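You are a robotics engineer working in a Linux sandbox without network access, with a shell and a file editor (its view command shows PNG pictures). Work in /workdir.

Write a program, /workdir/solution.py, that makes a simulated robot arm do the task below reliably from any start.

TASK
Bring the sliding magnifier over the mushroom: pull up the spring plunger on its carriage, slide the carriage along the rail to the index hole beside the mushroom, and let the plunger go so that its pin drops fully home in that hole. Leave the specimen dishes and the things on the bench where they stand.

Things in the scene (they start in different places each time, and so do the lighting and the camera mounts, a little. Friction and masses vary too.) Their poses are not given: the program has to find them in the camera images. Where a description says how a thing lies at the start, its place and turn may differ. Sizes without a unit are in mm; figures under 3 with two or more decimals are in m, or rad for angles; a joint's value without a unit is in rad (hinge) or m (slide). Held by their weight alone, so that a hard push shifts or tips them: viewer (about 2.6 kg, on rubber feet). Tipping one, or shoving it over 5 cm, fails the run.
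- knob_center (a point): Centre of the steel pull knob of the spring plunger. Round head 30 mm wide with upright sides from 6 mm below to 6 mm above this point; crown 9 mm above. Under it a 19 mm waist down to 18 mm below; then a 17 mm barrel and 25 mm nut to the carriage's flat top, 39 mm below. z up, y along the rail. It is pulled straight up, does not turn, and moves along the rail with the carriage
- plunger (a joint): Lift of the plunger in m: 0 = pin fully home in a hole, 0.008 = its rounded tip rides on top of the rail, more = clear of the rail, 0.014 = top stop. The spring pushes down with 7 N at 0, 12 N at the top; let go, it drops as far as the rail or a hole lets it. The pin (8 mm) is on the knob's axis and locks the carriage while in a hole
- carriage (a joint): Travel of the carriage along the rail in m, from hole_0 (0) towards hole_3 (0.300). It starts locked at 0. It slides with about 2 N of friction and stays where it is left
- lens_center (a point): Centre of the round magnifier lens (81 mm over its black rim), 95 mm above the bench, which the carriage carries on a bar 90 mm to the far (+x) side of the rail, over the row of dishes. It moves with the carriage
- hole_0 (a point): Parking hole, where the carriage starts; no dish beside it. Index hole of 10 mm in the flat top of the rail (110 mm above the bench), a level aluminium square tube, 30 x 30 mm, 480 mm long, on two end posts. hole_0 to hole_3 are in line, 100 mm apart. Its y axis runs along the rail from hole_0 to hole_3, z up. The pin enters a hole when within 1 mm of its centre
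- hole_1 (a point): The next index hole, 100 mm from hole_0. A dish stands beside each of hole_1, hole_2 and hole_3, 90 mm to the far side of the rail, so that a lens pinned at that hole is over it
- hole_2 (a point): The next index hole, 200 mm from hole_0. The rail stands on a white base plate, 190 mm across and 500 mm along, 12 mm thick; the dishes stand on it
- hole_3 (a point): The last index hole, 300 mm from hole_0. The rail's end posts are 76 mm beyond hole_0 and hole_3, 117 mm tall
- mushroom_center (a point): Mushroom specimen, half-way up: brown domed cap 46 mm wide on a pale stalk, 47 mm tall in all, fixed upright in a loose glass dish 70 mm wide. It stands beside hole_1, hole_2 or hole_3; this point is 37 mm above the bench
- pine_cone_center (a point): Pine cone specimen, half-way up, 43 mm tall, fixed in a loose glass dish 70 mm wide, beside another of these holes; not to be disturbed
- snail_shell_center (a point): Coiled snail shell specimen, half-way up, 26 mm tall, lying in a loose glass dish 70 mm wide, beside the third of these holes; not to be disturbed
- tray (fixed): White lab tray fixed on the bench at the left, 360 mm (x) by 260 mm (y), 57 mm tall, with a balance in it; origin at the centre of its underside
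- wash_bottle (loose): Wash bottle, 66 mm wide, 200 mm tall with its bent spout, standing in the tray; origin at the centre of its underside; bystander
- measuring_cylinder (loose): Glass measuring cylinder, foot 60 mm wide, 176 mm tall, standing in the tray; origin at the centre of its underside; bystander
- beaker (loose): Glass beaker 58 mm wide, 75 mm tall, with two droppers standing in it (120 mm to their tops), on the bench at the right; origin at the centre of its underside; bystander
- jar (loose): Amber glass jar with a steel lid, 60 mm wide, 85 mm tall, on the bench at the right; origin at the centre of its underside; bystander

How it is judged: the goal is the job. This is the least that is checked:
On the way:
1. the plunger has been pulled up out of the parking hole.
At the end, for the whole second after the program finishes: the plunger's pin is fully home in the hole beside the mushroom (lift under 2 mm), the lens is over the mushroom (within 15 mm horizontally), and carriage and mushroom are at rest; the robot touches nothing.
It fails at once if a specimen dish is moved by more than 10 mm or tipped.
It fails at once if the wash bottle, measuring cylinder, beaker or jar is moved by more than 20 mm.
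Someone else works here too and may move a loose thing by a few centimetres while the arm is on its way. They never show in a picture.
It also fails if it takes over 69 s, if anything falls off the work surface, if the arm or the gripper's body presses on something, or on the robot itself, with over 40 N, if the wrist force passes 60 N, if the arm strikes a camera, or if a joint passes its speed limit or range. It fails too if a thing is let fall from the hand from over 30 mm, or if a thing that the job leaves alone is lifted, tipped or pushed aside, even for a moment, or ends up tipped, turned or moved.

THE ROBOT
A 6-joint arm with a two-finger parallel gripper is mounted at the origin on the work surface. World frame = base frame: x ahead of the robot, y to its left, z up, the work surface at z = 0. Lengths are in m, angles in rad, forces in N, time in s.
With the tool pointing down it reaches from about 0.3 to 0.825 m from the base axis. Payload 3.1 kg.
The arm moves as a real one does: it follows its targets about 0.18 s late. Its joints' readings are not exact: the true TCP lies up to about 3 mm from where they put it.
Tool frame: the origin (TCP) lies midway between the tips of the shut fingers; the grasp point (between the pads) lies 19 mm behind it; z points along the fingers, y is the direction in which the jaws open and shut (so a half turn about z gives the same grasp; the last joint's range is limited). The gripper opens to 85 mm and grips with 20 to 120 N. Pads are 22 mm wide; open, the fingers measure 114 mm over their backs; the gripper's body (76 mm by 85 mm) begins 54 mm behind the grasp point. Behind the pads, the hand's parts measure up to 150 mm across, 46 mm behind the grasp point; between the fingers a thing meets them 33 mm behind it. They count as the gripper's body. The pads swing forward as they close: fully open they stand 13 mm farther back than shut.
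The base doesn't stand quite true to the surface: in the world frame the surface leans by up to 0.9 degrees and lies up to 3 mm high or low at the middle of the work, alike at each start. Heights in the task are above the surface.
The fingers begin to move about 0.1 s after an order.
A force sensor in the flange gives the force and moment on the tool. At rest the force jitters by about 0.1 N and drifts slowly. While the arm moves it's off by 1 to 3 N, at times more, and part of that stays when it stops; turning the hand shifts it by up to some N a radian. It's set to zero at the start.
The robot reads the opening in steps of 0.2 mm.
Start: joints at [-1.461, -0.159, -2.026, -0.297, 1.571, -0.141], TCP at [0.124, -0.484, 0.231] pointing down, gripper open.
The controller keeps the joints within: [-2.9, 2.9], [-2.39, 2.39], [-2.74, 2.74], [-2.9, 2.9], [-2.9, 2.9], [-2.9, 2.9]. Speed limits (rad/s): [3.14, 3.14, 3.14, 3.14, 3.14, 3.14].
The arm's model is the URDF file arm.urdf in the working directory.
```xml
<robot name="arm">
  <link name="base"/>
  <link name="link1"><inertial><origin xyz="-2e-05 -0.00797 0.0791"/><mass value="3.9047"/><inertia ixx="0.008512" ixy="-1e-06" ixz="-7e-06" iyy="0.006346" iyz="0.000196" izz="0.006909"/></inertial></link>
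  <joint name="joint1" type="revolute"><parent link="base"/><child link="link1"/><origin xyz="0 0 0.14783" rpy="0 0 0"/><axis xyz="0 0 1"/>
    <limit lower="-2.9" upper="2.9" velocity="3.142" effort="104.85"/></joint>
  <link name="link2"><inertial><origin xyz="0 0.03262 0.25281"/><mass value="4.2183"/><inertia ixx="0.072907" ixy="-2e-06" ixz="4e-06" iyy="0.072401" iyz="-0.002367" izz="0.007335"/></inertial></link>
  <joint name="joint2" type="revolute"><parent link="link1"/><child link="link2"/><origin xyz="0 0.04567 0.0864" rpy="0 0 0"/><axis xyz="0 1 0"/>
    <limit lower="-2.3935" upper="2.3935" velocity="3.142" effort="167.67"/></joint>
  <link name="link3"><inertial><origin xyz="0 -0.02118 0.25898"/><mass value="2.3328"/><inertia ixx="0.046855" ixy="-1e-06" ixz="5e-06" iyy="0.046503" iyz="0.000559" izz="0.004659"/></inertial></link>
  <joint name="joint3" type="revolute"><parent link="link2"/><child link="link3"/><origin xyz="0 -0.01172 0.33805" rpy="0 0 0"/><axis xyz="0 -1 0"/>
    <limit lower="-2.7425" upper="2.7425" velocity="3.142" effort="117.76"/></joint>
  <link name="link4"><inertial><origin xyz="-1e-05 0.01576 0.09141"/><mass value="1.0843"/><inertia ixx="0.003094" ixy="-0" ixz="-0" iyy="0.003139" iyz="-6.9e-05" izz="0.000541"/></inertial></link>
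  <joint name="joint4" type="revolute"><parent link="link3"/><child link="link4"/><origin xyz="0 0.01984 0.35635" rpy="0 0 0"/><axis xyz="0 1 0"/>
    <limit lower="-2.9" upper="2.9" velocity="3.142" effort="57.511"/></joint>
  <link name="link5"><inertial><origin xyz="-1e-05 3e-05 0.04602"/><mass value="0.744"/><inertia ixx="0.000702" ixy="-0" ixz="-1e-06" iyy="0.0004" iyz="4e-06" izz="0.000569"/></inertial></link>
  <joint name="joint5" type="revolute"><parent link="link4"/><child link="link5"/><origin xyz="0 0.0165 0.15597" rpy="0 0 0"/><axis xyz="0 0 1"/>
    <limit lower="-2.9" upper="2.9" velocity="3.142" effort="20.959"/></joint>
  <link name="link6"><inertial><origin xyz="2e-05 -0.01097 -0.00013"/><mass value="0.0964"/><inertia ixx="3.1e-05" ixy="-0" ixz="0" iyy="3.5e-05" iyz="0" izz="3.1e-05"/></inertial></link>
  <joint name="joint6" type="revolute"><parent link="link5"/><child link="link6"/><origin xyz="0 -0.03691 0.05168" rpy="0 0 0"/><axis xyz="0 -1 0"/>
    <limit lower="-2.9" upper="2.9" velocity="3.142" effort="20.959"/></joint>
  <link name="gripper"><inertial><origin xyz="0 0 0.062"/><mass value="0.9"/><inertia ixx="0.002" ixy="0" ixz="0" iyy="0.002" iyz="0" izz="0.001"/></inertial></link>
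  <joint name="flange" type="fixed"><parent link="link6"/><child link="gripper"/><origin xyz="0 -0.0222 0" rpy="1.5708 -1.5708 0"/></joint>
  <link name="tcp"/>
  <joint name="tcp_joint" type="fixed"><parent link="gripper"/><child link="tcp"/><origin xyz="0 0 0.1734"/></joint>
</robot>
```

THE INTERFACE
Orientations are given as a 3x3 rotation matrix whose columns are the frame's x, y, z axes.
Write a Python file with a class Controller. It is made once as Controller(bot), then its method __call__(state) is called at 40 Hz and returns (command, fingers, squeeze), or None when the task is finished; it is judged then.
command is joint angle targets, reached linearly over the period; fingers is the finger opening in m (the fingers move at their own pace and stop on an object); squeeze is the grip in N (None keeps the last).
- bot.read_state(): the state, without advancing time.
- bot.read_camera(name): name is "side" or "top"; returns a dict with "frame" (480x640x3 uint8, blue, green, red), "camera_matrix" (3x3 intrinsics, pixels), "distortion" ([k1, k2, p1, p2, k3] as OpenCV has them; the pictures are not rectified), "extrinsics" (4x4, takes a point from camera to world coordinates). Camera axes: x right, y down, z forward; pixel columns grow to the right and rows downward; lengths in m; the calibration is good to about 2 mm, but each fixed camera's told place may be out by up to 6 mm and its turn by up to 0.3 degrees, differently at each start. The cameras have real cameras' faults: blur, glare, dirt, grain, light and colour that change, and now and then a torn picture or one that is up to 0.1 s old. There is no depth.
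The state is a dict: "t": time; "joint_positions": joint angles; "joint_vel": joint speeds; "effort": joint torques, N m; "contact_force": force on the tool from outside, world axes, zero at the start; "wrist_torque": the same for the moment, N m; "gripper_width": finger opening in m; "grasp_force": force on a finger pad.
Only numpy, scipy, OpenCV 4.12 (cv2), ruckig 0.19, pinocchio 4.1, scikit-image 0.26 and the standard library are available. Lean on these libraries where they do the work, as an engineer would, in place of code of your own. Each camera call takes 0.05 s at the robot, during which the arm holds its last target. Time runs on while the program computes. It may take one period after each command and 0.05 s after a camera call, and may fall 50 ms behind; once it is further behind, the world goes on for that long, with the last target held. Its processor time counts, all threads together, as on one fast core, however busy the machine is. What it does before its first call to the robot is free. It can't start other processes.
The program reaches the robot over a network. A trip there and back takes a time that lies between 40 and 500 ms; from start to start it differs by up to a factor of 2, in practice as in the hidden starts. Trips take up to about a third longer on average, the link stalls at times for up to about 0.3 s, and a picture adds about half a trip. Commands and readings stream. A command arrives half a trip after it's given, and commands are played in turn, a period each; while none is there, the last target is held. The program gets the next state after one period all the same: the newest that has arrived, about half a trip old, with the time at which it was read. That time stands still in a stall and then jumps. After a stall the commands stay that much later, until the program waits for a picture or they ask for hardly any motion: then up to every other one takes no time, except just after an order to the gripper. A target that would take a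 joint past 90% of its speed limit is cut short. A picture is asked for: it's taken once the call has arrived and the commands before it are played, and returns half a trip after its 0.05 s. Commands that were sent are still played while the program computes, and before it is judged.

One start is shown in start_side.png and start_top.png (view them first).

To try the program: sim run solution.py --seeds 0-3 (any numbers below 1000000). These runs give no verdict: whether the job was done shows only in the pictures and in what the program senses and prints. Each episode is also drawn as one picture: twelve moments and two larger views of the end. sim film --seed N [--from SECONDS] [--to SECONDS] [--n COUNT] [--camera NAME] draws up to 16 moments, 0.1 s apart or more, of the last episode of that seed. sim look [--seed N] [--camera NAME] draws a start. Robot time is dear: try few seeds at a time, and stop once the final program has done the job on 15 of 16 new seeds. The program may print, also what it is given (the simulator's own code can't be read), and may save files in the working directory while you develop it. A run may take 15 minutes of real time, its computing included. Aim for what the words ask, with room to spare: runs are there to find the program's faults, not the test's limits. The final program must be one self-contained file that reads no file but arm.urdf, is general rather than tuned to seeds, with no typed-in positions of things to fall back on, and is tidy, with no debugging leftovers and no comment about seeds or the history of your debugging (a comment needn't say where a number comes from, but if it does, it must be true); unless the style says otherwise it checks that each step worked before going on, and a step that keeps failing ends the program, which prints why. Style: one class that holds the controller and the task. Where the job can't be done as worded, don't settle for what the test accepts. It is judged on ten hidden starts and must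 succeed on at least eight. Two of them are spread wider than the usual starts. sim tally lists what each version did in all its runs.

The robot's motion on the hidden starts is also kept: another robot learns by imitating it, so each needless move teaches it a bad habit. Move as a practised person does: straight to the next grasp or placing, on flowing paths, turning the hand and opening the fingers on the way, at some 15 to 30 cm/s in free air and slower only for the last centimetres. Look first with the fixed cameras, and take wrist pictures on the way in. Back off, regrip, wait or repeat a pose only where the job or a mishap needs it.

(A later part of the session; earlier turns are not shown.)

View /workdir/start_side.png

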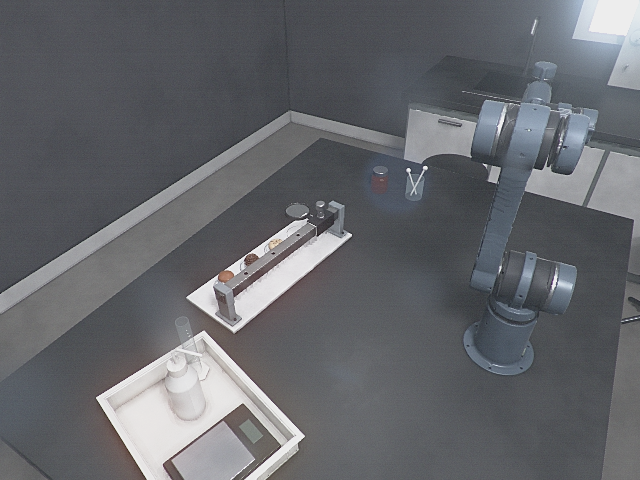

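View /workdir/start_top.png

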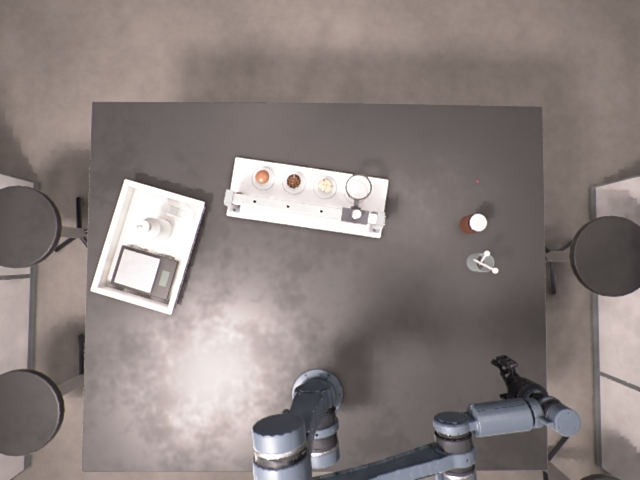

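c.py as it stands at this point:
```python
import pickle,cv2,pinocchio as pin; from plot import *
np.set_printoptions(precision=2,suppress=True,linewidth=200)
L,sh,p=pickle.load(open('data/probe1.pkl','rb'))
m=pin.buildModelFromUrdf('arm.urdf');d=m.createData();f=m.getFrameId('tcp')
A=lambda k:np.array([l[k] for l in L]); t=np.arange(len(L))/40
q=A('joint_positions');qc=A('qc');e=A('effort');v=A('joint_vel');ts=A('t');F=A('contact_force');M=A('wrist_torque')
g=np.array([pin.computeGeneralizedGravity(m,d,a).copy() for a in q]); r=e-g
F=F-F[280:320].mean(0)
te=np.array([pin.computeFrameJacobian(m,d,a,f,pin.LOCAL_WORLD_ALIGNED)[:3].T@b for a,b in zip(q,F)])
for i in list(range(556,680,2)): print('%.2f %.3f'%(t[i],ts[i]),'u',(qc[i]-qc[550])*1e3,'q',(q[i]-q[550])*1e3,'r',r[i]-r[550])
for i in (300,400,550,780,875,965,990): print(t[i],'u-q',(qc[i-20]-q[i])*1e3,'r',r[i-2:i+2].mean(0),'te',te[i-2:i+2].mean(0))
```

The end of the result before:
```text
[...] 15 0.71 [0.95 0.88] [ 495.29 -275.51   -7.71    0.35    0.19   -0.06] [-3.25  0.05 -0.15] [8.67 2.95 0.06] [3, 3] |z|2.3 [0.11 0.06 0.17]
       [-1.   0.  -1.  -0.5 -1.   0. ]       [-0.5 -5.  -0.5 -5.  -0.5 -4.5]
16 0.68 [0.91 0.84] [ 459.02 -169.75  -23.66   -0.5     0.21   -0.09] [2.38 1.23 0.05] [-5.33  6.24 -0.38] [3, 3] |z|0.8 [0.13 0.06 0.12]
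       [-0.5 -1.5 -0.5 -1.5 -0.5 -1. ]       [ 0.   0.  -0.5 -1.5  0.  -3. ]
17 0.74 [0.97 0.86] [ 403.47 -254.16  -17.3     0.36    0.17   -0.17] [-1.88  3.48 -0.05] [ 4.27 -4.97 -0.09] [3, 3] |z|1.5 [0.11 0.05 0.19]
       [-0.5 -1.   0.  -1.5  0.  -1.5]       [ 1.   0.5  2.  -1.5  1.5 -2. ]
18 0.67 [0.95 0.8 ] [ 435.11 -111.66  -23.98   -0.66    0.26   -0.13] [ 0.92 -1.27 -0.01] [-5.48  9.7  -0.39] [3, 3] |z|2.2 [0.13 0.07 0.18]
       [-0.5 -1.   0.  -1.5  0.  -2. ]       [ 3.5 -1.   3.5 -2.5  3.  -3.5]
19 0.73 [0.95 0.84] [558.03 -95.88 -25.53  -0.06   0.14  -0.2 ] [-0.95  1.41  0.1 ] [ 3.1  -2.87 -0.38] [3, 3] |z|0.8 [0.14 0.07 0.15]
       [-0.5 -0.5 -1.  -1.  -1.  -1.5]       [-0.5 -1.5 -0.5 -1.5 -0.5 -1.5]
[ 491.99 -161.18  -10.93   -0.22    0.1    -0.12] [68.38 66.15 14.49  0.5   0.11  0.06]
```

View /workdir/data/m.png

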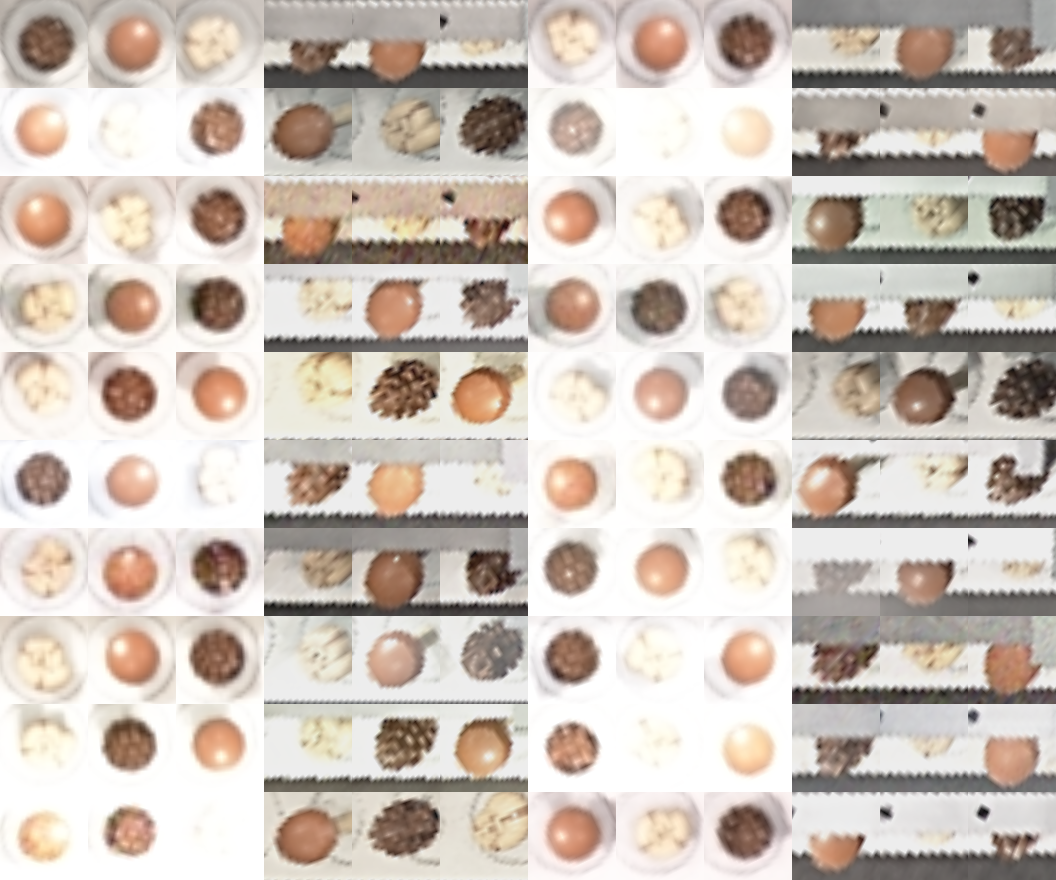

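```bash
cd /workdir; cat >> c.py <<'E'
print()
for i in list(range(424,444))+list(range(494,524))+list(range(700,722))+list(range(812,830))+list(range(976,992)): print('%.3f %.3f'%(t[i],ts[i]),'q',(q[i]-q[550])*1e3,'r',r[i],'F',F[i],'%.1f'%np.linalg.norm(F[i]),'te',te[i,:5],'%.1f'%L[i]['grasp_force'])
E
python c.py | tail -117
```

```text
16.85 18.642 u [-0.   -0.96  0.7   1.66  0.   -0.  ] q [ 0.    0.01  0.01 -0.    0.   -0.  ] r [-0.02  0.02  0.01 -0.01 -0.01  0.  ]
16.90 18.708 u [-0.   -1.29  0.95  2.24  0.   -0.  ] q [-0.    0.01  0.   -0.   -0.01 -0.01] r [-0.01 -0.02  0.02  0.   -0.01 -0.01]
16.95 18.758 u [-0.   -1.68  1.24  2.92  0.   -0.  ] q [ 0.   -0.   -0.01 -0.   -0.    0.  ] r [-0.01 -0.11  0.05  0.01 -0.01  0.01]
7.5 u-q [-0.01 -0.   -0.    0.03 -0.01  0.  ] r [ 3.73  7.52 -7.76 -2.64 -0.81  0.92] te [ 0.    0.02 -0.01  0.    0.    0.  ]
10.0 u-q [ 2.49  0.04 -0.06  0.09  6.79  0.01] r [ 3.74  7.53 -7.76 -2.65 -0.81  0.92] te [-0.23 -0.12  0.18 -0.08 -0.12  0.  ]
13.75 u-q [ 4.18  0.1   0.    0.4   0.63 -0.11] r [-3.32  2.32 -8.18 -1.22  0.97 -0.99] te [-0.91 -2.34  1.93 -0.59 -0.63 -0.  ]
19.5 u-q [ 4.16 -5.16 10.    2.59 -0.31 -3.65] r [ -0.79 -11.19   9.46   2.75   0.89  -1.02] te [-0.57  3.21 -1.57  0.06 -0.    0.  ]
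21.875 u-q [12.41  1.6  12.44 -3.5   4.24  0.38] r [ 9.09  4.8  12.54 -1.66  1.59  0.56] te [-4.65  3.36 -4.09  1.62 -2.59  0.  ]
24.125 u-q [11.71  2.41  8.17 -8.45  4.14 -0.28] r [ 9.24  6.26  5.46 -5.44  1.57  0.56] te [-3.67  1.46 -4.43  2.37 -2.39 -0.  ]
24.75 u-q [ 1.46  1.69  4.08 -1.69 -1.75  0.48] r [ 3.95  7.54  7.62 -2.75  0.2   0.72] te [-0.25  0.11 -0.3   0.15 -0.16 -0.  ]

10.600 12.417 q [ 7.77  0.37  0.28  0.21 -6.17  5.96] r [ 3.72  7.51 -7.76 -2.66 -0.83  0.94] F [-0.35 -0.44 -0.08] 0.6 te [-0.23  0.03 -0.04  0.02 -0.13] 0.3
10.625 12.433 q [ 7.77  0.38  0.28  0.21 -6.17  5.97] r [ 3.68  7.5  -7.75 -2.65 -0.82  0.94] F [-0.36 -0.29  0.17] 0.5 te [-0.18 -0.06  0.04 -0.01 -0.11] 0.3
10.650 12.433 q [ 7.77  0.38  0.28  0.21 -6.17  5.97] r [ 3.68  7.5  -7.75 -2.65 -0.82  0.94] F [-0.36 -0.29  0.17] 0.5 te [-0.18 -0.06  0.04 -0.01 -0.11] 0.3
10.675 12.458 q [ 7.77  0.37  0.28  0.22 -6.17  5.97] r [ 3.63  7.5  -7.77 -2.63 -0.82  0.93] F [-0.41 -0.34  0.06] 0.5 te [-0.21 -0.01 -0.02  0.01 -0.12] 0.3
10.700 12.483 q [ 7.77  0.37  0.29  0.21 -6.17  5.97] r [ 3.48  7.5  -7.76 -2.64 -0.8   0.9 ] F [-0.16 -0.41  0.31] 0.5 te [-0.18 -0.14  0.21 -0.09 -0.1 ] 0.3
10.725 12.508 q [ 7.77  0.38  0.28  0.22 -6.17  5.97] r [ 3.31  7.47 -7.77 -2.66 -0.84  0.89] F [-0.17 -0.24  0.09] 0.3 te [-0.12 -0.04  0.05 -0.02 -0.07] 0.3
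10.750 12.567 q [ 7.77  0.38  0.28  0.21 -6.17  5.97] r [ 2.84  7.43 -7.8  -2.62 -0.59  0.78] F [-0.18 -0.32  0.02] 0.4 te [-0.15 -0.01  0.03 -0.02 -0.08] 0.3
10.775 12.592 q [ 7.77  0.37  0.28  0.21 -6.17  5.96] r [ 2.7   7.38 -7.83 -2.64 -0.32  0.69] F [-0.41 -0.28  0.07] 0.5 te [-0.19 -0.02 -0.03  0.02 -0.11] 0.3
10.800 12.617 q [ 7.77  0.38  0.28  0.21 -6.17  5.97] r [ 2.49  7.34 -7.86 -2.59 -0.05  0.63] F [-0.07 -0.45  0.26] 0.5 te [-0.18 -0.13  0.22 -0.1  -0.09] 0.3
10.825 12.633 q [ 7.77  0.38  0.28  0.21 -6.16  5.97] r [ 2.29  7.33 -7.89 -2.61  0.13  0.5 ] F [-0.31 -0.3   0.48] 0.6 te [-0.17 -0.19  0.22 -0.09 -0.1 ] 0.3
10.850 12.658 q [ 7.77  0.37  0.29  0.21 -6.17  5.97] r [ 1.92  7.28 -7.93 -2.58  0.42  0.38] F [ 0.09 -0.22  0.52] 0.6 te [-0.06 -0.24  0.35 -0.16 -0.03] 0.3
10.875 12.683 q [ 7.77  0.38  0.28  0.21 -6.17  5.97] r [ 1.46  7.21 -7.98 -2.59  0.69  0.2 ] F [-0.14 -0.36  0.08] 0.4 te [-0.16 -0.04  0.09 -0.04 -0.09] 0.3
10.900 12.708 q [ 7.77  0.37  0.28  0.21 -6.17  5.96] r [ 0.95  7.16 -8.02 -2.56  0.94  0.01] F [-0.12 -0.33  0.23] 0.4 te [-0.15 -0.1   0.16 -0.07 -0.08] 0.3
10.925 12.733 q [ 7.76  0.38  0.28  0.21 -6.05  5.97] r [ 0.36  7.11 -8.03 -2.56  1.02 -0.19] F [-0.79 -0.75  0.25] 1.1 te [-0.44 -0.09  0.06 -0.01 -0.25] 0.4
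10.950 12.758 q [ 7.62  0.35  0.3   0.2  -5.59  5.98] r [-0.25  7.   -8.12 -2.53  1.09 -0.46] F [-0.66 -0.61  0.67] 1.1 te [-0.36 -0.26  0.28 -0.11 -0.21] 0.6
10.975 12.783 q [ 7.26  0.34  0.29  0.21 -4.96  5.98] r [-0.83  6.95 -8.18 -2.53  1.05 -0.7 ] F [-0.68 -0.29  0.72] 1.0 te [-0.25 -0.26  0.22 -0.07 -0.15] 0.5
11.000 12.808 q [ 6.74  0.36  0.28  0.22 -4.15  5.98] r [-1.35  6.89 -8.21 -2.5   0.96 -1.01] F [-0.15  0.39  0.46] 0.6 te [ 0.11 -0.16  0.08 -0.01  0.05] 0.3
11.025 12.833 q [ 6.3   0.38  0.26  0.24 -3.4   5.53] r [-1.82  6.82 -8.26 -2.5   0.88 -0.91] F [-0.22 -0.1   0.5 ] 0.6 te [-0.08 -0.2   0.21 -0.08 -0.05] 0.2
11.050 12.842 q [ 6.19  0.39  0.25  0.24 -3.21  5.08] r [-1.95  6.78 -8.29 -2.51  0.87 -0.86] F [-0.29 -0.1   0.39] 0.5 te [-0.1  -0.15  0.13 -0.04 -0.06] 0.2
11.075 12.842 q [ 6.19  0.39  0.25  0.24 -3.21  5.08] r [-1.95  6.78 -8.29 -2.51  0.87 -0.86] F [-0.29 -0.1   0.39] 0.5 te [-0.1  -0.15  0.13 -0.04 -0.06] 0.2
12.350 14.158 q [ 1.47  0.36 -0.31  0.2   0.51 -0.06] r [-4.81  3.29 -8.18 -1.7   0.97 -0.96] F [-0.75 -0.24  0.91] 1.2 te [-0.24 -0.34  0.28 -0.09 -0.15] 0.4
12.375 14.183 q [ 1.32  0.35 -0.29  0.19  0.51 -0.05] r [-4.81  3.24 -8.16 -1.7   0.98 -0.93] F [-0.8  -0.39  1.12] 1.4 te [-0.31 -0.43  0.41 -0.14 -0.19] 0.4
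12.400 14.208 q [ 1.15  0.35 -0.29  0.19  0.5  -0.05] r [-4.77  3.16 -8.18 -1.65  0.97 -0.93] F [-0.84 -0.41  1.27] 1.6 te [-0.32 -0.49  0.48 -0.17 -0.2 ] 0.4
12.425 14.233 q [ 1.03  0.35 -0.29  0.18  0.44 -0.05] r [-4.8   3.13 -8.18 -1.65  0.99 -0.95] F [-1.24 -0.67  1.33] 1.9 te [-0.5  -0.5   0.45 -0.15 -0.3 ] 0.5
12.450 14.258 q [ 1.08  0.32 -0.27  0.17  0.28 -0.03] r [-4.81  3.05 -8.19 -1.64  0.98 -0.96] F [-1.51 -0.88  1.23] 2.1 te [-0.63 -0.45  0.36 -0.11 -0.38] 0.8
12.475 14.292 q [ 0.89  0.32 -0.26  0.15  0.26 -0.03] r [-3.52  2.98 -8.18 -1.62  0.99 -0.95] F [-1.39 -0.6   1.34] 2.0 te [-0.5  -0.49  0.38 -0.11 -0.31] 0.8
12.500 14.317 q [ 0.66  0.33 -0.25  0.16  0.3  -0.04] r [-3.34  2.93 -8.2  -1.58  0.99 -0.96] F [-1.65 -0.76  1.69] 2.5 te [-0.62 -0.62  0.52 -0.16 -0.38] 0.7
12.525 14.342 q [ 0.55  0.3  -0.24  0.15  0.26 -0.03] r [-3.43  2.87 -8.18 -1.56  0.97 -0.97] F [-1.69 -1.03  1.51] 2.5 te [-0.72 -0.56  0.48 -0.15 -0.43] 0.8
12.550 14.367 q [ 0.42  0.3  -0.23  0.14  0.21 -0.03] r [-3.38  2.82 -8.16 -1.52  0.99 -0.98] F [-1.81 -0.96  1.7 ] 2.7 te [-0.72 -0.63  0.52 -0.16 -0.44] 0.9
12.575 14.367 q [ 0.42  0.3  -0.23  0.14  0.21 -0.03] r [-3.38  2.82 -8.16 -1.52  0.99 -0.98] F [-1.81 -0.96  1.7 ] 2.7 te [-0.72 -0.63  0.52 -0.16 -0.44] 0.9
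12.600 14.367 q [ 0.42  0.3  -0.23  0.14  0.21 -0.03] r [-3.38  2.82 -8.16 -1.52  0.99 -0.98] F [-1.81 -0.96  1.7 ] 2.7 te [-0.72 -0.63  0.52 -0.16 -0.44] 0.9
12.625 14.392 q [ 0.29  0.3  -0.22  0.13  0.17 -0.03] r [-3.27  2.74 -8.16 -1.52  0.98 -0.95] F [-1.76 -1.25  1.77] 2.8 te [-0.82 -0.68  0.65 -0.23 -0.48] 0.9
12.650 14.417 q [ 0.2   0.28 -0.22  0.13  0.12 -0.02] r [-3.25  2.75 -8.17 -1.51  0.98 -0.95] F [-1.69 -1.19  2.06] 2.9 te [-0.78 -0.8   0.81 -0.29 -0.46] 1.0
12.675 14.442 q [ 0.13  0.29 -0.21  0.13  0.13 -0.02] r [-3.24  2.7  -8.16 -1.48  0.96 -0.95] F [-1.72 -1.39  1.93] 2.9 te [-0.86 -0.75  0.78 -0.29 -0.5 ] 1.0
12.700 14.467 q [ 0.1   0.28 -0.2   0.12  0.14 -0.01] r [-3.29  2.67 -8.18 -1.45  0.97 -0.96] F [-1.79 -1.48  2.23] 3.2 te [-0.91 -0.88  0.94 -0.35 -0.53] 1.0
12.725 14.533 q [ 0.02  0.26 -0.19  0.1   0.09 -0.02] r [-3.28  2.54 -8.17 -1.4   0.97 -1.  ] F [-1.81 -1.42  2.72] 3.6 te [-0.89 -1.08  1.16 -0.44 -0.52] 1.0
12.750 14.558 q [ 0.01  0.25 -0.18  0.1   0.09 -0.01] r [-3.28  2.5  -8.18 -1.37  0.97 -0.98] F [-2.19 -1.64  2.71] 3.9 te [-1.05 -1.06  1.09 -0.4  -0.62] 1.0
12.775 14.575 q [ 0.    0.25 -0.18  0.1   0.07 -0.02] r [-3.29  2.46 -8.18 -1.37  0.99 -0.97] F [-2.02 -1.49  2.63] 3.6 te [-0.96 -1.03  1.07 -0.4  -0.56] 1.0
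12.800 14.600 q [-0.01  0.27 -0.19  0.1   0.07 -0.02] r [-3.28  2.46 -8.16 -1.31  1.02 -0.98] F [-1.88 -1.3   2.54] 3.4 te [-0.86 -0.99  1.02 -0.37 -0.51] 1.0
12.825 14.625 q [-0.02  0.24 -0.18  0.1   0.09 -0.02] r [-3.31  2.42 -8.16 -1.3   0.98 -1.  ] F [-2.03 -1.69  2.27] 3.5 te [-1.03 -0.89  0.93 -0.35 -0.6 ] 1.2
12.850 14.650 q [-0.01  0.24 -0.16  0.09  0.09 -0.01] r [-3.32  2.37 -8.17 -1.26  0.99 -1.  ] F [-2.19 -1.42  2.62] 3.7 te [-0.97 -1.01  0.99 -0.35 -0.57] 2.2
12.875 14.675 q [-0.02  0.22 -0.15  0.08  0.08 -0.02] r [-3.33  2.34 -8.18 -1.24  0.98 -1.02] F [-2.22 -1.18  2.77] 3.7 te [-0.89 -1.06  0.99 -0.34 -0.54] 3.6
12.900 14.708 q [-0.03  0.2  -0.14  0.07  0.07 -0.01] r [-3.32  2.29 -8.2  -1.23  0.96 -1.03] F [-2.46 -1.11  3.2 ] 4.2 te [-0.91 -1.21  1.12 -0.38 -0.56] 5.8
12.925 14.733 q [-0.02  0.18 -0.12  0.07  0.06 -0.01] r [-3.33  2.32 -8.18 -1.23  0.98 -1.01] F [-2.55 -1.    3.47] 4.4 te [-0.89 -1.31  1.19 -0.4  -0.55] 7.7
12.950 14.758 q [-0.02  0.17 -0.11  0.07  0.05 -0.01] r [-3.3   2.3  -8.19 -1.23  0.96 -1.02] F [-2.72 -0.97  3.5 ] 4.5 te [-0.91 -1.31  1.14 -0.37 -0.57] 9.7
12.975 14.775 q [-0.02  0.17 -0.11  0.05  0.04  0.  ] r [-3.3   2.29 -8.2  -1.22  0.98 -1.02] F [-2.73 -0.87  3.83] 4.8 te [-0.88 -1.44  1.29 -0.42 -0.55] 11.3
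13.000 14.783 q [-0.02  0.16 -0.1   0.06  0.04 -0.01] r [-3.31  2.3  -8.18 -1.21  0.99 -1.  ] F [-3.   -0.78  3.9 ] 5.0 te [-0.9  -1.44  1.21 -0.38 -0.58] 11.9
13.025 14.808 q [-0.02  0.14 -0.1   0.05  0.03 -0.01] r [-3.3   2.32 -8.18 -1.23  0.96 -1.  ] F [-2.83 -0.66  4.16] 5.1 te [-0.82 -1.56  1.37 -0.44 -0.53] 14.1
13.050 14.833 q [-0.03  0.13 -0.08  0.05  0.02  0.  ] r [-3.3   2.31 -8.17 -1.22  0.97 -0.99] F [-3.44 -0.76  4.25] 5.5 te [-0.98 -1.56  1.24 -0.37 -0.64] 16.5
13.075 14.858 q [-0.02  0.11 -0.07  0.04  0.02 -0.  ] r [-3.32  2.31 -8.18 -1.23  0.97 -1.01] F [-3.45 -0.72  4.5 ] 5.7 te [-0.97 -1.66  1.35 -0.41 -0.63] 18.9
17.500 19.317 q [-0.    0.    0.01 -0.01 -0.    0.  ] r [-3.3  -4.37 -5.02  2.09  0.96 -0.98] F [-4.04 -0.05  6.14] 7.4 te [-0.84 -2.26  1.83 -0.55 -0.59] 39.3
17.525 19.342 q [ 0.    0.01  0.01  0.   -0.01 -0.  ] r [-3.32 -5.06 -4.65  2.49  0.97 -1.01] F [-4.12  0.06  6.19] 7.4 te [-0.82 -2.26  1.79 -0.53 -0.59] 39.3
17.550 19.367 q [-0.    0.01  0.   -0.   -0.    0.  ] r [-3.31 -5.73 -4.31  2.84  0.97 -0.98] F [-4.27 -0.13  6.25] 7.6 te [-0.92 -2.29  1.83 -0.54 -0.64] 39.3
17.575 19.392 q [-0.  0.  0.  0. -0.  0.] r [-3.29 -6.45 -3.95  3.22  0.99 -1.01] F [-4.05  0.1   6.39] 7.6 te [-0.79 -2.35  1.91 -0.57 -0.57] 39.3
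17.600 19.417 q [-0.02 -0.11 -0.05  0.04  0.02 -0.  ] r [-3.33 -5.28 -3.56  3.65  0.97 -0.99] F [-3.57 -0.42  5.47] 6.5 te [-0.88 -2.03  1.73 -0.55 -0.59] 39.3
17.625 19.442 q [-0.   -0.3  -0.09  0.27 -0.    0.01] r [-3.32 -5.44 -3.18  3.37  0.95 -1.01] F [-2.76 -0.91  4.48] 5.3 te [-0.9  -1.71  1.62 -0.56 -0.57] 39.2
17.650 19.467 q [-0.03 -0.49  0.    0.8   0.09  0.  ] r [-3.12 -5.84 -2.6   3.52  0.99 -1.  ] F [-1.56 -1.68  3.85] 4.5 te [-0.94 -1.58  1.89 -0.76 -0.53] 39.1
17.675 19.475 q [-0.04 -0.57  0.01  0.99  0.09  0.  ] r [-2.89 -5.88 -2.28  3.6   0.99 -1.02] F [-0.91 -2.04  3.4 ] 4.1 te [-0.94 -1.47  1.97 -0.83 -0.5 ] 39.1
17.700 19.500 q [-0.05 -0.87  0.09  1.69  0.17  0.  ] r [-2.26 -6.09 -1.34  3.8   1.02 -1.02] F [ 1.03 -3.02  2.46] 4.0 te [-0.91 -1.28  2.38 -1.13 -0.4 ] 39.2
17.725 19.525 q [-0.04 -1.21  0.15  2.45  0.27  0.  ] r [-1.63 -6.45 -0.38  4.01  1.05 -1.01] F [ 3.46 -4.48  1.23] 5.8 te [-0.95 -1.03  2.93 -1.53 -0.32] 39.3
17.750 19.550 q [-0.04 -1.58  0.21  3.25  0.4   0.01] r [-1.01 -6.85  0.64  4.24  1.06 -1.04] F [ 5.66 -5.35 -0.37] 7.8 te [-0.82 -0.58  3.06 -1.73 -0.16] 39.4
17.775 19.567 q [-0.05 -1.83  0.24  3.77  0.45 -0.  ] r [-0.79 -7.08  1.12  4.33  1.03 -1.03] F [ 7.36 -6.35 -0.99] 9.8 te [-0.85 -0.51  3.57 -2.06 -0.09] 39.4
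17.800 19.567 q [-0.05 -1.83  0.24  3.77  0.45 -0.  ] r [-0.79 -7.08  1.12  4.33  1.03 -1.03] F [ 7.36 -6.35 -0.99] 9.8 te [-0.85 -0.51  3.57 -2.06 -0.09] 39.4
17.825 19.592 q [-0.06 -2.17  0.25  4.36  0.54  0.01] r [-0.77 -7.56  1.64  4.52  1.04 -1.06] F [ 9.08 -6.9  -2.66] 11.7 te [-0.7   0.02  3.42 -2.1   0.06] 39.5
17.850 19.617 q [-0.05 -2.47  0.27  4.99  0.59  0.02] r [-0.81 -7.93  2.11  4.48  1.05 -1.05] F [ 9.03 -6.51 -2.14] 11.3 te [-0.57 -0.17  3.57 -2.15  0.12] 39.6
17.875 19.642 q [-0.01 -2.91  0.21  5.72  0.57  0.03] r [-0.79 -7.46  2.64  4.44  1.05 -1.04] F [ 8.58 -6.24 -2.24] 10.8 te [-0.56 -0.08  3.3  -2.01  0.1 ] 39.6
17.900 19.667 q [-0.03 -3.26  0.22  6.45  0.61  0.04] r [-0.8  -7.77  3.19  4.44  1.05 -1.02] F [ 8.32 -6.14 -2.33] 10.6 te [-0.58 -0.02  3.14 -1.93  0.08] 39.6
17.925 19.733 q [-0.02 -4.31  0.19  8.43  0.64  0.31] r [-0.79 -7.77  4.6   4.37  1.04 -1.03] F [ 8.58 -6.51 -2.18] 11.0 te [-0.66 -0.12  3.4  -2.06  0.05] 39.6
17.950 19.758 q [-0.01 -4.71  0.18  9.19  0.64  0.57] r [-0.78 -7.88  5.2   4.36  1.05 -1.01] F [ 8.57 -6.61 -2.77] 11.2 te [-0.7   0.12  3.12 -1.95  0.03] 39.6
17.975 19.775 q [-0.01 -4.98  0.17  9.71  0.65  0.75] r [-0.79 -7.86  5.59  4.33  1.03 -1.03] F [ 8.45 -6.55 -2.62] 11.0 te [-0.7   0.07  3.14 -1.95  0.03] 39.6
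18.000 19.800 q [ 0.01 -5.36  0.27 10.66  0.65  1.02] r [-0.79 -8.02  4.95  4.17  1.04 -1.01] F [ 8.23 -6.05 -3.43] 10.8 te [-0.56  0.45  2.52 -1.67  0.09] 39.6
18.025 19.825 q [ 0.01 -5.66  0.46 11.68  0.67  1.27] r [-0.78 -8.55  5.26  4.02  1.05 -1.01] F [ 7.83 -6.4  -4.05] 10.9 te [-0.77  0.72  2.16 -1.52 -0.03] 39.6
20.300 22.075 q [  0.02 -19.13   9.31  41.5    0.94   3.54] r [  2.51 -10.96   9.56   2.72   0.9   -0.66] F [ 6.22 -5.11 -9.65] 12.6 te [-0.62  3.24 -1.62  0.08 -0.03] 40.0
20.325 22.100 q [  0.02 -19.13   9.31  41.5    0.94   3.54] r [  3.54 -10.88   9.6    2.73   0.91  -0.45] F [ 6.2  -5.06 -9.35] 12.3 te [-0.61  3.12 -1.49  0.03 -0.03] 40.0
20.350 22.125 q [  0.02 -19.13   9.31  41.5    0.94   3.54] r [  4.24 -10.83   9.62   2.7    0.93  -0.27] F [ 6.24 -5.13 -9.5 ] 12.5 te [-0.63  3.18 -1.53  0.05 -0.03] 40.0
20.375 22.150 q [  0.02 -19.12   9.31  41.5    0.94   3.54] r [  4.89 -10.77   9.64   2.72   0.92  -0.12] F [ 6.06 -4.95 -9.63] 12.4 te [-0.6   3.25 -1.71  0.13 -0.03] 40.0
20.400 22.150 q [  0.02 -19.12   9.31  41.5    0.94   3.54] r [  4.89 -10.77   9.64   2.72   0.92  -0.12] F [ 6.06 -4.95 -9.63] 12.4 te [-0.6   3.25 -1.71  0.13 -0.03] 40.0
20.425 22.150 q [  0.02 -19.12   9.31  41.5    0.94   3.54] r [  4.89 -10.77   9.64   2.72   0.92  -0.12] F [ 6.06 -4.95 -9.63] 12.4 te [-0.6   3.25 -1.71  0.13 -0.03] 40.0
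20.450 22.150 q [  0.02 -19.12   9.31  41.5    0.94   3.54] r [  4.89 -10.77   9.64   2.72   0.92  -0.12] F [ 6.06 -4.95 -9.63] 12.4 te [-0.6   3.25 -1.71  0.13 -0.03] 40.0
20.475 22.150 q [  0.02 -19.12   9.31  41.5    0.94   3.54] r [  4.89 -10.77   9.64   2.72   0.92  -0.12] F [ 6.06 -4.95 -9.63] 12.4 te [-0.6   3.25 -1.71  0.13 -0.03] 40.0
20.500 22.150 q [  0.02 -19.12   9.31  41.5    0.94   3.54] r [  4.89 -10.77   9.64   2.72   0.92  -0.12] F [ 6.06 -4.95 -9.63] 12.4 te [-0.6   3.25 -1.71  0.13 -0.03] 40.0
20.525 22.150 q [  0.02 -19.12   9.31  41.5    0.94   3.54] r [  4.89 -10.77   9.64   2.72   0.92  -0.12] F [ 6.06 -4.95 -9.63] 12.4 te [-0.6   3.25 -1.71  0.13 -0.03] 40.0
20.550 22.350 q [  4.41 -19.21   9.27  41.58  -1.32   8.92] r [ 8.26 -9.06 10.34  2.58  0.91  0.81] F [-0.47 -9.11 -8.01] 12.1 te [-3.44  2.82 -1.94  0.4  -1.73] 40.2
20.575 22.375 q [  5.58 -19.23   9.24  41.66  -1.87  10.68] r [ 8.89 -8.68 10.51  2.53  0.9   0.79] F [-2.54 -9.44 -6.94] 12.0 te [-3.97  2.51 -1.98  0.52 -2.09] 40.3
20.600 22.400 q [  6.89 -19.24   9.2   41.71  -2.67  12.4 ] r [ 9.1  -8.44 10.64  2.52  1.28  0.79] F [-4.17 -9.67 -6.58] 12.4 te [-4.38  2.47 -2.27  0.72 -2.36] 40.4
20.625 22.425 q [  8.16 -19.28   9.16  41.76  -3.23  13.99] r [ 9.15 -8.24 10.73  2.44  1.37  0.78] F [-4.54 -9.71 -6.19] 12.4 te [-4.47  2.33 -2.19  0.7  -2.42] 40.4
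20.650 22.442 q [  8.92 -19.28   9.15  41.8   -3.36  14.94] r [ 9.25 -8.16 10.79  2.46  1.4   0.76] F [-5.41 -9.59 -6.11] 12.6 te [-4.59  2.37 -2.46  0.87 -2.53] 40.5
20.675 22.467 q [  9.99 -19.28   9.13  41.82  -3.44  16.18] r [ 9.15 -8.06 10.85  2.45  1.4   0.76] F [-6.13 -9.43 -6.02] 12.8 te [-4.68  2.39 -2.7   1.01 -2.6 ] 40.5
20.700 22.492 q [ 10.91 -19.29   9.11  41.84  -3.39  17.22] r [ 9.04 -7.96 10.9   2.42  1.41  0.79] F [-6.19 -9.36 -5.99] 12.7 te [-4.66  2.39 -2.73  1.03 -2.6 ] 40.5
20.725 22.517 q [ 11.7  -19.28   9.11  41.85  -3.36  18.09] r [ 9.05 -7.86 10.96  2.4   1.38  0.79] F [-5.9  -8.57 -5.66] 11.8 te [-4.32  2.28 -2.67  1.02 -2.41] 40.5
24.400 26.183 q [111.8   -4.75  18.22  37.67  -3.53 119.51] r [ 9.23  6.25  5.42 -5.44  1.58  0.56] F [-13.1   -4.18  -1.57] 13.8 te [-3.73  1.46 -4.5   2.41 -2.44] 40.8
24.425 26.208 q [111.8   -4.75  18.22  37.66  -3.52 119.52] r [ 9.26  6.24  5.42 -5.45  1.59  0.57] F [-13.16  -4.34  -1.58] 13.9 te [-3.81  1.47 -4.49  2.41 -2.48] 40.8
24.450 26.233 q [111.79  -4.75  18.22  37.67  -3.52 119.51] r [ 9.22  6.28  5.4  -5.45  1.59  0.57] F [-13.12  -4.46  -1.58] 13.9 te [-3.85  1.46 -4.45  2.39 -2.49] 40.8
24.475 26.258 q [111.8   -4.76  18.22  37.66  -3.52 119.51] r [ 9.22  6.26  5.41 -5.43  1.58  0.56] F [-13.12  -4.25  -1.52] 13.9 te [-3.77  1.44 -4.46  2.4  -2.45] 40.8
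24.500 26.283 q [111.79  -4.72  18.19  37.78  -3.43 119.45] r [ 9.19  6.26  5.41 -5.43  1.58  0.55] F [-12.6   -4.28  -4.3 ] 14.0 te [-3.7   2.55 -5.69  2.86 -2.39] 23.7
24.525 26.300 q [111.9   -4.52  18.07  37.58  -1.82 118.91] r [ 9.15  6.25  5.43 -5.43  1.57  0.56] F [-7.07 -2.77 -5.13] 9.2 te [-2.22  2.55 -4.51  2.12 -1.42] 2.6
24.550 26.317 q [112.81  -4.29  18.48  36.71  -0.68 118.77] r [ 5.65  4.37  5.4  -4.15  1.18  0.58] F [-2.54 -2.39 -2.4 ] 4.2 te [-1.34  1.08 -1.6   0.7  -0.78] 0.5
24.575 26.342 q [114.47  -5.04  19.36  34.52   1.78 118.74] r [ 3.73  5.88  5.42 -2.43  0.73  0.56] F [ 0.04 -0.72  0.31] 0.8 te [-0.28 -0.17  0.33 -0.16 -0.14] 0.0
24.600 26.367 q [116.11  -5.38  19.8   32.59   2.3  118.74] r [ 3.75  6.6   4.71 -1.64  0.76  0.59] F [-0.37 -1.65  1.91] 2.6 te [-0.7  -0.85  1.21 -0.52 -0.37] 0.0
24.625 26.392 q [117.66  -4.73  19.75  32.34   2.41 118.74] r [ 3.76  7.23  6.47 -2.5   0.65  0.61] F [ 0.27 -1.21  0.54] 1.3 te [-0.43 -0.3   0.63 -0.31 -0.21] 0.0
24.650 26.467 q [120.42  -5.    20.13  32.35   2.37 118.74] r [ 3.71  8.93  7.6  -3.33  0.44  0.66] F [-0.21 -0.65  0.24] 0.7 te [-0.29 -0.12  0.19 -0.09 -0.15] 0.0
24.675 26.492 q [120.92  -4.84  20.73  31.81   2.4  118.74] r [ 3.82  8.56  7.49 -2.65  0.39  0.72] F [-0.44 -0.2   0.39] 0.6 te [-0.15 -0.14  0.09 -0.02 -0.09] 0.0
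24.700 26.517 q [121.29  -4.6   21.31  31.42   2.36 118.74] r [ 4.02  7.61  7.54 -2.71  0.32  0.69] F [-0.83  0.02 -0.  ] 0.8 te [-0.12  0.06 -0.3   0.17 -0.1 ] 0.0
24.725 26.542 q [121.7   -4.33  21.84  31.17   2.37 118.74] r [ 3.92  7.52  7.58 -2.73  0.23  0.7 ] F [-0.5  -0.02 -0.26] 0.6 te [-0.08  0.15 -0.31  0.15 -0.06] 0.0
24.750 26.567 q [122.05  -4.09  22.32  30.99   2.37 118.74] r [ 3.89  7.51  7.67 -2.79  0.18  0.75] F [-0.7  -0.56 -0.3 ] 0.9 te [-0.33  0.15 -0.28  0.13 -0.2 ] 0.0
24.775 26.592 q [122.32  -3.86  22.77  30.82   2.37 118.74] r [ 3.95  7.52  7.69 -2.79  0.09  0.74] F [-1.17 -0.7  -0.09] 1.4 te [-0.46  0.09 -0.31  0.17 -0.28] 0.0
```

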